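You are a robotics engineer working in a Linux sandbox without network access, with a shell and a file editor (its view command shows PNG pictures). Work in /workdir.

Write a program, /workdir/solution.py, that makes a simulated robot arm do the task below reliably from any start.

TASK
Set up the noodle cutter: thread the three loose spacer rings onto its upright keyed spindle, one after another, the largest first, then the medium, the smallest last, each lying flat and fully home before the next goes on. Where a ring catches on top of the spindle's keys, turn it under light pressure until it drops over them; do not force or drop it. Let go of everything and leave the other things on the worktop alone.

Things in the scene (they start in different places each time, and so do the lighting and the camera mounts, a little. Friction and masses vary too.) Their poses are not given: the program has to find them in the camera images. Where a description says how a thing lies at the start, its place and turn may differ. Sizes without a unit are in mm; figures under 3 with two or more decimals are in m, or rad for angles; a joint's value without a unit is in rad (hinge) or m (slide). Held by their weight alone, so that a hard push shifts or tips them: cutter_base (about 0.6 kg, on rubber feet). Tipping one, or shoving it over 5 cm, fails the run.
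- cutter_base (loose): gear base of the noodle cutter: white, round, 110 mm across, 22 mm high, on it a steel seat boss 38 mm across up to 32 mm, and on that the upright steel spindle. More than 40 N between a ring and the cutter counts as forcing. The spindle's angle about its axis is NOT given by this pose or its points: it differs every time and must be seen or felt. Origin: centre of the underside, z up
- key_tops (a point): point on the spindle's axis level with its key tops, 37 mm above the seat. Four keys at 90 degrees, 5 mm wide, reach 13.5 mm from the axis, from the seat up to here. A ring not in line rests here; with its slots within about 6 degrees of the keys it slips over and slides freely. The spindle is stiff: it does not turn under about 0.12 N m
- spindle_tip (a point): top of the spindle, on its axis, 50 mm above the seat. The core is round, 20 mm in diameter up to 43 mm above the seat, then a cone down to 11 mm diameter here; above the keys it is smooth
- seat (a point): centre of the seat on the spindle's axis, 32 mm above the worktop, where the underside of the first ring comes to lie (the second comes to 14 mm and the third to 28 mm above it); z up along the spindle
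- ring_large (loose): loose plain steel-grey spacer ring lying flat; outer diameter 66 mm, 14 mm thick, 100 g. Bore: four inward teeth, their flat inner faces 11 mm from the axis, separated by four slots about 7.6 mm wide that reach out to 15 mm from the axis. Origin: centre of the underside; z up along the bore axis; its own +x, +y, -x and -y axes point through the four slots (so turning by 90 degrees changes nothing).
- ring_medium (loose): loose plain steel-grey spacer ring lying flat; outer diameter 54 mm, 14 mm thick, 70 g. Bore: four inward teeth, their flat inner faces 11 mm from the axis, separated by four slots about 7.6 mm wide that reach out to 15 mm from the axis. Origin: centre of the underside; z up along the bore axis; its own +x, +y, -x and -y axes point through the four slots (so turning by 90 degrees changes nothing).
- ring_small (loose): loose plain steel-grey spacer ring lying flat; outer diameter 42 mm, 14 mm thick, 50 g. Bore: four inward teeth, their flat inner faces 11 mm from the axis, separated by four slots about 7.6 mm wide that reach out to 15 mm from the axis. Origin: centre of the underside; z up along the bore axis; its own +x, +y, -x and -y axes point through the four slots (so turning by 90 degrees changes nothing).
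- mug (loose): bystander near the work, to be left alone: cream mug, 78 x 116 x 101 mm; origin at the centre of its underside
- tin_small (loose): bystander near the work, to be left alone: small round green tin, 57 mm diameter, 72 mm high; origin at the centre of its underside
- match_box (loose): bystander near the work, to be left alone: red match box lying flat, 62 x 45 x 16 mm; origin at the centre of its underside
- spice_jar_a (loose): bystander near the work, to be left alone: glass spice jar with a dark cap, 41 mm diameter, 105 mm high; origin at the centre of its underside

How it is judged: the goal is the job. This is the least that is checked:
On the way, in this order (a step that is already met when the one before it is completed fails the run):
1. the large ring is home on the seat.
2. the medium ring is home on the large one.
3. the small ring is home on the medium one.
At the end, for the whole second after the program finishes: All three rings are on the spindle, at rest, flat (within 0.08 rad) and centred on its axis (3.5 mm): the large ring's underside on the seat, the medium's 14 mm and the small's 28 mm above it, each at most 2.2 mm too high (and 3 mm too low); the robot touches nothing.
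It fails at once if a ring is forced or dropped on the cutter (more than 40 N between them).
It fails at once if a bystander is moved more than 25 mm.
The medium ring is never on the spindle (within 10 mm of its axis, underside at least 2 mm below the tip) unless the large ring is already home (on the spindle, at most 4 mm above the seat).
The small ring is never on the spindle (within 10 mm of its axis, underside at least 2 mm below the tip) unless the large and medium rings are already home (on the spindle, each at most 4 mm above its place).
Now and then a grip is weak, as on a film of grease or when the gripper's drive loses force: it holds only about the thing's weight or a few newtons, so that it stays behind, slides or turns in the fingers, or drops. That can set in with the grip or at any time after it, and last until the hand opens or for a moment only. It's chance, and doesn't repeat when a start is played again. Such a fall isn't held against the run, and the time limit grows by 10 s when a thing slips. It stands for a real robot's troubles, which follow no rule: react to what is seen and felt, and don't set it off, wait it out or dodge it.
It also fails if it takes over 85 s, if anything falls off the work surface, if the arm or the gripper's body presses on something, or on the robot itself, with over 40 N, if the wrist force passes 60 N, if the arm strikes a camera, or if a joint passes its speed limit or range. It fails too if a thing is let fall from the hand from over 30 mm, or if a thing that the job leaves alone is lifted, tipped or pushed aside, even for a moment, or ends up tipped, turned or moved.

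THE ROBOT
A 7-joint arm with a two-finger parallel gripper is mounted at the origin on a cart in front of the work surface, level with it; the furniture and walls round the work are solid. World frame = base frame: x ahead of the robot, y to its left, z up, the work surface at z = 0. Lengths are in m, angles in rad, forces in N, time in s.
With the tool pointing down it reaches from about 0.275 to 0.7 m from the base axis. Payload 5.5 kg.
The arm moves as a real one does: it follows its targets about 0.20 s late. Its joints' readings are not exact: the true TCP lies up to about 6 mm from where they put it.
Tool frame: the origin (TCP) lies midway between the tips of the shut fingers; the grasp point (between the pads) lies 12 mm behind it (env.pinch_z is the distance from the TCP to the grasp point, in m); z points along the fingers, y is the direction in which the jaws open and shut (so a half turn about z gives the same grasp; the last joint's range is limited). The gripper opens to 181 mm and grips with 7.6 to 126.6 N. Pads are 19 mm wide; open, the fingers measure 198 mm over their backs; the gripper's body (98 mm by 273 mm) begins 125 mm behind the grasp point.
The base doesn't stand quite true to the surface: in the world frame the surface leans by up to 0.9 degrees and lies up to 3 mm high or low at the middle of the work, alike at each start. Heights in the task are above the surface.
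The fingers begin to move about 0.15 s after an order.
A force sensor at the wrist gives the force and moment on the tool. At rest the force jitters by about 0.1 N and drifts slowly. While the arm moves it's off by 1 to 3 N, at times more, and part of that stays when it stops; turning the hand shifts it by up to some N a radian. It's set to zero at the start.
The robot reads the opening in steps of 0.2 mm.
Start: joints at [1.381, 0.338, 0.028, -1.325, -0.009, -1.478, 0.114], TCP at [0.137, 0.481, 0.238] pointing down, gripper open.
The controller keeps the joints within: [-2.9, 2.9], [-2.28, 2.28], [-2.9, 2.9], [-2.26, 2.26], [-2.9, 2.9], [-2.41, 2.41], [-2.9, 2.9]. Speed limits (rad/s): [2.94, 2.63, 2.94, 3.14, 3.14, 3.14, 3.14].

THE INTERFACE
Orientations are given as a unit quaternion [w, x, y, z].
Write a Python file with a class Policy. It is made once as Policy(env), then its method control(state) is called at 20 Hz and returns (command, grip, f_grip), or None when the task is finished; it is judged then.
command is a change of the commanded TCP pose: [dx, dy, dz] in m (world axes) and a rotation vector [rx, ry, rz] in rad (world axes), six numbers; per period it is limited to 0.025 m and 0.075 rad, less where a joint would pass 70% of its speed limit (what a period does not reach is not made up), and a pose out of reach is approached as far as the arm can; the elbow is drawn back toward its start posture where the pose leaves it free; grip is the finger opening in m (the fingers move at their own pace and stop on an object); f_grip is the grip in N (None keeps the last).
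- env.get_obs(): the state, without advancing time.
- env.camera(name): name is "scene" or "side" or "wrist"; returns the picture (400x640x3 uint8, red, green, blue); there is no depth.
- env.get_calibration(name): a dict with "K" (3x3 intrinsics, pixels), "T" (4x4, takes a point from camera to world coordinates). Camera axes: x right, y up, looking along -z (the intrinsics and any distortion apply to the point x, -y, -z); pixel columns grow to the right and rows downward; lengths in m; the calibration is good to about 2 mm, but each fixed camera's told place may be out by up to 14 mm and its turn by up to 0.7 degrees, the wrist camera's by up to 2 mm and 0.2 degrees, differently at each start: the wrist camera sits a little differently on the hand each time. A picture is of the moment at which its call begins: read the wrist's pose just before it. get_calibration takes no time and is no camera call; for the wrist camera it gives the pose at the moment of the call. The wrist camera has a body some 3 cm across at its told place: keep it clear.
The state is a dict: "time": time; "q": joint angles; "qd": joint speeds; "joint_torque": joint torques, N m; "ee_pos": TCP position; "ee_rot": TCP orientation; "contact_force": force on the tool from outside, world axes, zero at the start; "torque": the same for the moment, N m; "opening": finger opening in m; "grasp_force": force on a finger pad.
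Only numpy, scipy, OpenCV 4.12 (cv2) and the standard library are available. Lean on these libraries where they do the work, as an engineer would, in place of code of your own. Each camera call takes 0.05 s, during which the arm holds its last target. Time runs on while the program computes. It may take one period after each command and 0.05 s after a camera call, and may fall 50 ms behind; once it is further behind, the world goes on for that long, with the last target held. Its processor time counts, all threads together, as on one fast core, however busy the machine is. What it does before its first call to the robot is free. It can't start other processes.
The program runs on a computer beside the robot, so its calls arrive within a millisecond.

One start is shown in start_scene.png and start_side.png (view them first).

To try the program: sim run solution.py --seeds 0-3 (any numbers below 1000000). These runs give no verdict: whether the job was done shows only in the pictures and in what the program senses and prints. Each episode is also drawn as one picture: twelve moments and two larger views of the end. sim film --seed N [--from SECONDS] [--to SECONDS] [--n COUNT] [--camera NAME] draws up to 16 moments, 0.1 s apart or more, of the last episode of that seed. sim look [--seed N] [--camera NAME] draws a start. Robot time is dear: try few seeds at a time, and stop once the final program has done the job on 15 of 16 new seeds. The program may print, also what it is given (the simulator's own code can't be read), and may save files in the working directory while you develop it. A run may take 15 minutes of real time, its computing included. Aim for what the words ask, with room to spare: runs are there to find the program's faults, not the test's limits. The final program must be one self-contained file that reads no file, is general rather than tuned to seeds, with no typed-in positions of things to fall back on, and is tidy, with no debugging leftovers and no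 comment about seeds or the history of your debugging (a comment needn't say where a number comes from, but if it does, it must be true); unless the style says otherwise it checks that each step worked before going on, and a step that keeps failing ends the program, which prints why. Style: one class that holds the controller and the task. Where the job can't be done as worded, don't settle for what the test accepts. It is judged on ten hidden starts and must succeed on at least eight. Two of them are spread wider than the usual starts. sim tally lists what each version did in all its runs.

View /workdir/start_scene.png

View /workdir/start_side.png

```bash
cd /workdir; ls -la; sim --help; nproc; python3 -c "import cv2,scipy,numpy;print(cv2.__version__,scipy.__version__,numpy.__version__)"
```

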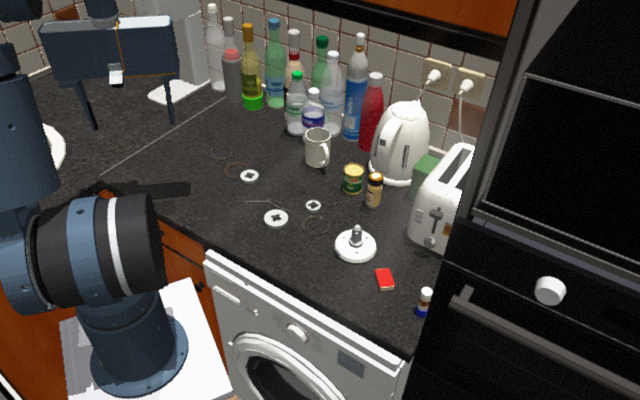

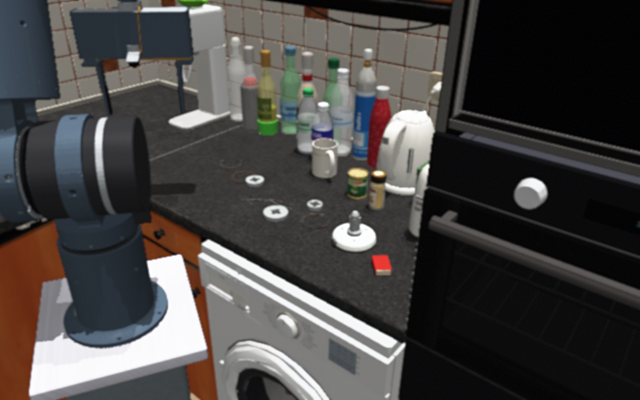

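```text
total 800
drwxr-xr-x  3 agent agent   4096 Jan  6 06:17 .
drwxr-xr-x 23 root  root    4096 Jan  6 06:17 ..
drwxr-xr-x  2 agent agent   4096 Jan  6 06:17 pics
-rw-r--r--  1 agent agent 471831 Jan  1  1970 start_scene.png
-rw-r--r--  1 agent agent 329927 Jan  1  1970 start_side.png
usage: sim [-h] {run,look,film,tally} ...

positional arguments:
  {run,look,film,tally}

options:
  -h, --help            show this help message and exit
4
4.12.0 1.16.1 2.3.5
```

```bash
cd /workdir; for c in run look film tally; do sim $c --help; done; for s in 1 2 3 4 5 6; do sim look --seed $s --camera scene; done; sim look --seed 1 --camera wrist; ls pics
```

```text
usage: sim run [-h] [--seeds SEEDS] [--film] program

positional arguments:
  program

options:
  -h, --help     show this help message and exit
  --seeds SEEDS
  --film
usage: sim look [-h] [--seed SEED] [--camera CAMERA]

options:
  -h, --help       show this help message and exit
  --seed SEED
  --camera CAMERA
usage: sim film [-h] [--seed SEED] [--from START] [--to STOP] [--n N]
                [--camera CAMERA]

options:
  -h, --help       show this help message and exit
  --seed SEED
  --from START
  --to STOP
  --n N
  --camera CAMERA
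usage: sim tally [-h] [program]

positional arguments:
  program

options:
  -h, --help  show this help message and exit
picture: /workdir/pics/look_1.png
picture: /workdir/pics/look_2.png
picture: /workdir/pics/look_3.png
picture: /workdir/pics/look_4.png
picture: /workdir/pics/look_5.png
picture: /workdir/pics/look_6.png
picture: /workdir/pics/look_7.png
look_1.png
look_2.png
look_3.png
look_4.png
look_5.png
look_6.png
look_7.png
```

```bash
cd /workdir; python3 -c "
import cv2,numpy as np
I=[cv2.imread(f'pics/look_{i}.png') for i in range(1,8)]
print([i.shape for i in I])
cv2.imwrite('m.png',np.vstack([np.hstack(I[0:2]),np.hstack(I[2:4]),np.hstack(I[4:6])]))"
```

View /workdir/m.png

View /workdir/pics/look_7.png

```text
[(400, 640, 3), (400, 640, 3), (400, 640, 3), (400, 640, 3), (400, 640, 3), (400, 640, 3), (400, 640, 3)]
```

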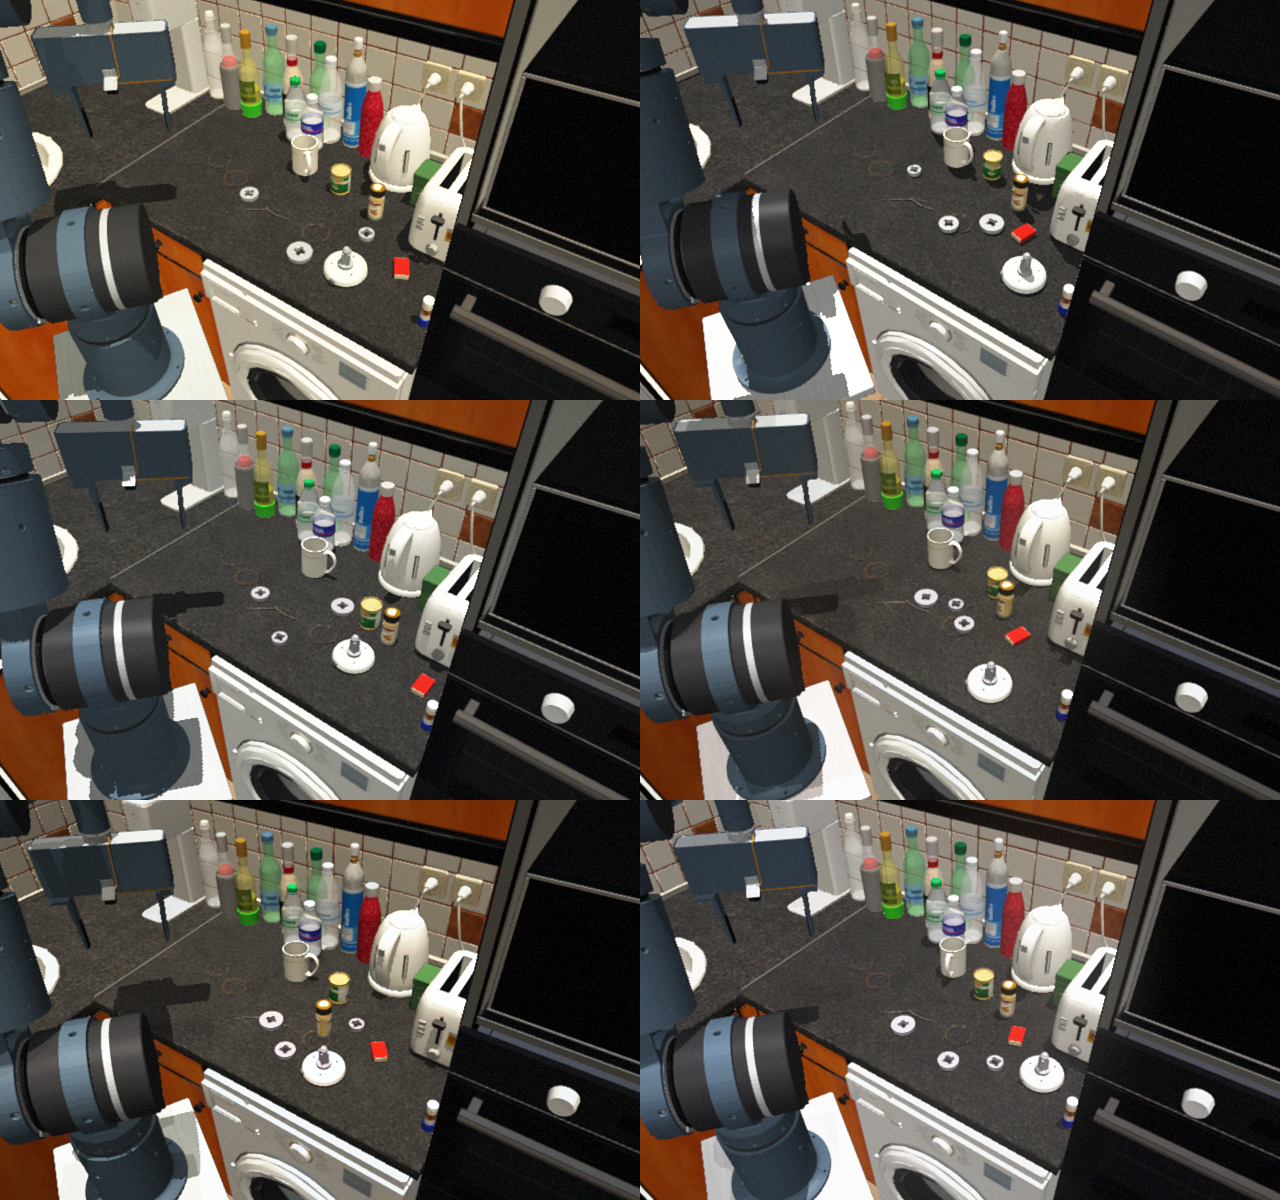

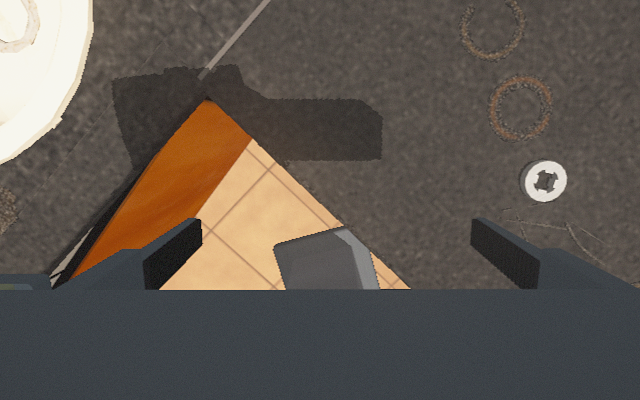

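```bash
cd /workdir; mkdir -p d; cat > p0.py <<'E'
import numpy as np, cv2, pickle
np.set_printoptions(precision=4,suppress=True)
class Policy:
    def __init__(s,env):
        s.env=env
        print(env.get_obs(), env.pinch_z, [a for a in dir(env) if not a.startswith('__')])
        D={}
        for n in ('scene','side','wrist'):
            c=env.get_calibration(n); print(n,c); D[n]=(c,env.camera(n))
        pickle.dump((env.get_obs(),D),open('d/p0.pkl','wb'))
    def control(s,st): return None
E
sim run p0.py --seeds 1; ls d
```

```text
seed 1: ran (1.45 s)
  peaks (forces smoothed over 0.04 s; joint_speed as a share of its limit): {'wrist_N': 0.03, 'joint_speed': 0.0}
  printed:
    {'time': 0.0, 'q': array([ 1.3808,  0.3387,  0.0281, -1.3255, -0.0092, -1.4785,  0.1141]), 'qd': array([-0.0013, -0.0001,  0.0018,  0.0014,  0.0007,  0.0009,  0.001 ]), 'joint_torque': array([  0.4707, -70.599 ,  -2.941 ,  34.7295,  -2.2723,   0.0769,
             0.0338]), 'ee_pos': array([0.1365, 0.4807, 0.2381]), 'ee_rot': array([ 0.0003,  0.7979,  0.6028, -0.0004]), 'contact_force': array([0., 0., 0.]), 'torque': array([ 0.0056, -0.0128,  0.0038]), 'grasp_force': 0.0, 'opening': 0.180775} 0.0115 ['MotionError', 'camera', 'get_calibration', 'get_obs', 'pinch_z']
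    scene {'K': array([[489.6545,   0.    , 314.1424],
           [  0.    , 489.6545, 202.2433],
           [  0.    ,   0.    ,   1.    ]]), 'T': array([[ 0.9001,  0.2827, -0.3316,  0.0987],
           [-0.4357,  0.5991, -0.6718, -0.6357],
           [ 0.0088,  0.7491,  0.6624,  0.9222],
           [ 0.    ,  0.    ,  0.    ,  1.    ]])}
    side {'K': array([[507.7828,   0.    , 312.11  ],
           [  0.    , 507.7828, 192.6579],
           [  0.    ,   0.    ,   1.    ]]), 'T': array([[ 0.9325,  0.1868, -0.3093,  0.0902],
           [-0.3613,  0.4805, -0.7991, -0.8585],
           [-0.0007,  0.8568,  0.5156,  0.7313],
           [ 0.    ,  0.    ,  0.    ,  1.    ]])}
    wrist {'K': array([[376.1467,   0.    , 324.9572],
           [  0.    , 376.1467, 196.3344],
           [  0.    ,   0.    ,   1.    ]]), 'T': array([[ 0.9624,  0.2659,  0.0557,  0.1481],
           [-0.2717,  0.9418,  0.1981,  0.5552],
           [ 0.0002, -0.2057,  0.9786,  0.4813],
           [ 0.    ,  0.    ,  0.    ,  1.    ]])}
1 run
p0.pkl
```

```bash
cd /workdir; cat > top.py <<'E'
import numpy as np, cv2, pickle
o,D=pickle.load(open('d/p0.pkl','rb'))
def proj(c,P):
    T=c['T'];p=(P-T[:3,3])@T[:3,:3];p=p*[1,-1,-1];u=p@c['K'].T;return u[...,:2]/u[...,2:]
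out=[]
for n in('scene','side'):
    c,im=D[n]
    X,Y=np.meshgrid(np.arange(0,1.0,.00125),np.arange(.7,-.5,-.00125))
    u=proj(c,np.dstack([X,Y,0*X])).astype('f4')
    t=cv2.remap(im[...,::-1],u[...,0],u[...,1],cv2.INTER_CUBIC).copy()
    for k in range(0,13):
        cv2.line(t,(k*80,0),(k*80,960),(0,120,0));cv2.line(t,(0,k*80),(800,k*80),(0,120,0))
        cv2.putText(t,f'{k/10}',(k*80,12),0,.4,(0,255,255));cv2.putText(t,f'{.7-k/10:.1f}',(0,k*80),0,.4,(0,255,255))
    out.append(t)
cv2.imwrite('m.png',np.hstack(out))
E
python3 top.py
```

View /workdir/m.png

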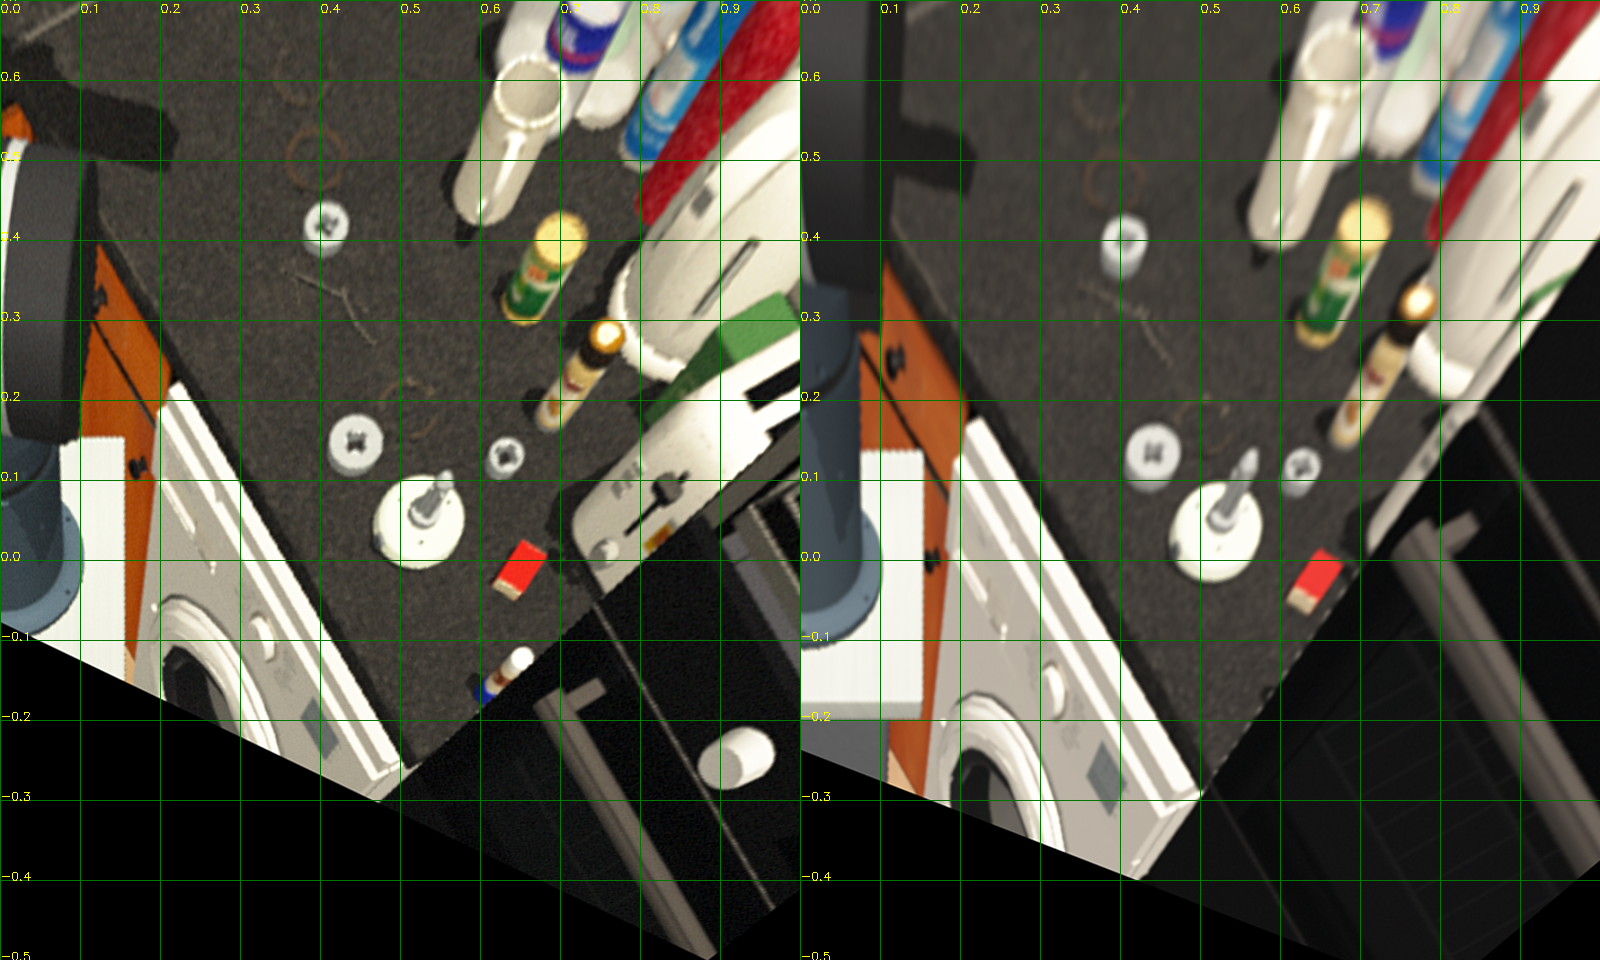

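```bash
cd /workdir; cat > pb.py <<'E'
import numpy as np, cv2, pickle
from scipy.spatial.transform import Rotation as R
np.set_printoptions(precision=4,suppress=True,linewidth=200)
def down(y): return R.from_euler('z',y)*R.from_euler('x',np.pi)
class Policy:
    def __init__(s,env):
        s.env=env; s.st=env.get_obs(); s.p=s.st['ee_pos'].copy(); s.r=R.from_quat(s.st['ee_rot'],scalar_first=True)
        s.g=.09; s.f=30; s.log=[]; s.pics=[]; s.gen=s.task()
    def control(s,st):
        s.st=st; s.log.append((st,s.p.copy(),s.r.as_quat()))
        try: c=next(s.gen)
        except StopIteration:
            pickle.dump((s.log,s.pics),open('d/p1.pkl','wb')); return None
        return c,s.g,s.f
    def step(s,p,r):
        c=np.r_[p-s.p,(r*s.r.inv()).as_rotvec()]; s.p=np.array(p); s.r=r; return c
    def wait(s,t):
        for _ in range(round(t/.05)): yield np.zeros(6)
    def move(s,p,y,v=.3):
        p=np.array(p);p0=s.p.copy();r0=s.r;w=(down(np.radians(y))*r0.inv()).as_rotvec()
        n=int(max(np.linalg.norm(p-p0)/v,np.linalg.norm(w)/1.2,.25)*1.57/.05)+1
        for i in range(1,n+1):
            a=.5-.5*np.cos(np.pi*i/n); yield s.step(p0+a*(p-p0),R.from_rotvec(a*w)*r0)
    def pic(s,tag):
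        yield from s.wait(.6)
        o=s.env.get_obs();c=s.env.get_calibration('wrist');s.pics.append((tag,o,c,s.env.camera('wrist')))
        print(tag,o['time'],o['ee_pos']-s.p,o['q'],o['contact_force'])
    def touch(s,v=.01,F=8):
        yield from s.wait(.5)
        f0=s.st['contact_force'].copy()
        while s.st['contact_force'][2]-f0[2]<F and s.p[2]>-.02: yield s.step(s.p-[0,0,v*.05],s.r)
        yield from s.wait(.5); print('touch',s.st['time'],s.st['ee_pos'],s.p,s.st['contact_force']-f0)
    def task(s):
        yield from s.move([.42,.22,.28],30); yield from s.pic('over')
        yield from s.move([.45,0,.15],30); yield from s.pic('c1')
        yield from s.move([.45,0,.10],30); yield from s.pic('c2')
        yield from s.move([.515,.04,.10],30); yield from s.pic('c3')
        yield from s.move([.515,.04,.10],-30); yield from s.pic('c4')
        yield from s.move([.44,.13,.10],30); yield from s.pic('r1')
        yield from s.move([.375,.09,.10],30); yield from s.pic('r2')
        yield from s.move([.40,.40,.10],30); yield from s.pic('r3')
        s.g=.02
        for xy in ([.3,.38],[.5,.27],[.35,.2]):
            yield from s.move([*xy,.08],30); yield from s.move([*xy,.012],30); yield from s.touch(.005,4); yield from s.pic('t'); yield from s.move([*xy,.08],30)
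E
sim run pb.py --seeds 1; python3 -c "
import pickle,cv2,numpy as np
L,P=pickle.load(open('d/p1.pkl','rb'))
I=[p[3][...,::-1] for p in P]
cv2.imwrite('m.png',np.vstack([np.hstack(I[0:3]),np.hstack(I[3:6]),np.hstack(I[6:9])]))"
```

View /workdir/m.png

```text
seed 1: ran (37.6 s)
  peaks (forces smoothed over 0.04 s; joint_speed as a share of its limit): {'wrist_N': 49.98, 'joint_speed': 0.33}
  printed:
    over 2.65 [ 0.0009  0.0017 -0.0005] [ 0.711   0.3297 -0.1684 -1.2409  0.0547 -1.5753  0.0268] [-1.258   0.0835  0.1548]
    c1 4.65 [-0.0006  0.002  -0.0009] [ 0.2749  0.3414 -0.2062 -1.6088  0.0771 -1.2008 -0.4735] [-0.8879 -0.767   0.3946]
    c2 5.7 [0.0001 0.0009 0.0003] [ 0.2452  0.3788 -0.1682 -1.7032  0.0728 -1.0647 -0.4717] [-1.5813 -0.3678 -0.117 ]
    c3 6.75 [-0.0005  0.0001 -0.    ] [ 0.2323  0.4897 -0.0773 -1.5181  0.0406 -1.1351 -0.3762] [-1.1404 -0.0853  0.2104]
    c4 8.8 [ 0.0001  0.0013 -0.0003] [ 0.3079  0.5305 -0.1918 -1.4768  0.1062 -1.1461  0.6209] [-2.9233  0.8037 -0.3621]
    r1 10.85 [ 0.0002 -0.0011  0.0015] [ 0.3961  0.341   0.0103 -1.7323 -0.0077 -1.0662 -0.1166] [-1.259  -0.2493  0.3331]
    r2 11.9 [ 0.0002  0.0003 -0.0004] [ 0.4418  0.2184 -0.0794 -1.9149  0.0201 -1.01   -0.1701] [-1.3616 -0.2033  0.1997]
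    r3 14.2 [-0.0008  0.0018  0.0005] [ 0.8142  0.5456  0.1078 -1.4002 -0.0598 -1.1972  0.4021] [-1.0777 -0.0888  0.5217]
    touch 20.45 [ 0.3011  0.3817 -0.0074] [ 0.3     0.38   -0.0093] [-4.3265  0.2911 32.0493]
    t 21.05 [0.0011 0.0017 0.0018] [ 1.0544  0.5634 -0.0583 -1.7563  0.0415 -0.8186  0.4528] [-4.9013  1.9741 37.584 ]
    touch 27.95 [ 0.5002  0.2703 -0.0054] [ 0.5     0.27   -0.0068] [-7.4037 -1.9137 28.5621]
    t 28.55 [0.0002 0.0003 0.0013] [ 0.5792  0.6913  0.0158 -1.4889 -0.0128 -0.9606  0.0757] [-14.0636  -2.7572  39.2349]
    touch 35.15 [ 0.3504  0.2004 -0.0054] [ 0.35    0.2    -0.0068] [-5.4133  2.2056 42.6299]
    t 35.75 [0.0004 0.0004 0.0013] [ 0.7614  0.4466 -0.141  -1.9796  0.0918 -0.7187  0.041 ] [-5.2517  3.9693 49.468 ]
seed 1 drawn, picture: /workdir/pics/film_2_1.png
1 run
```

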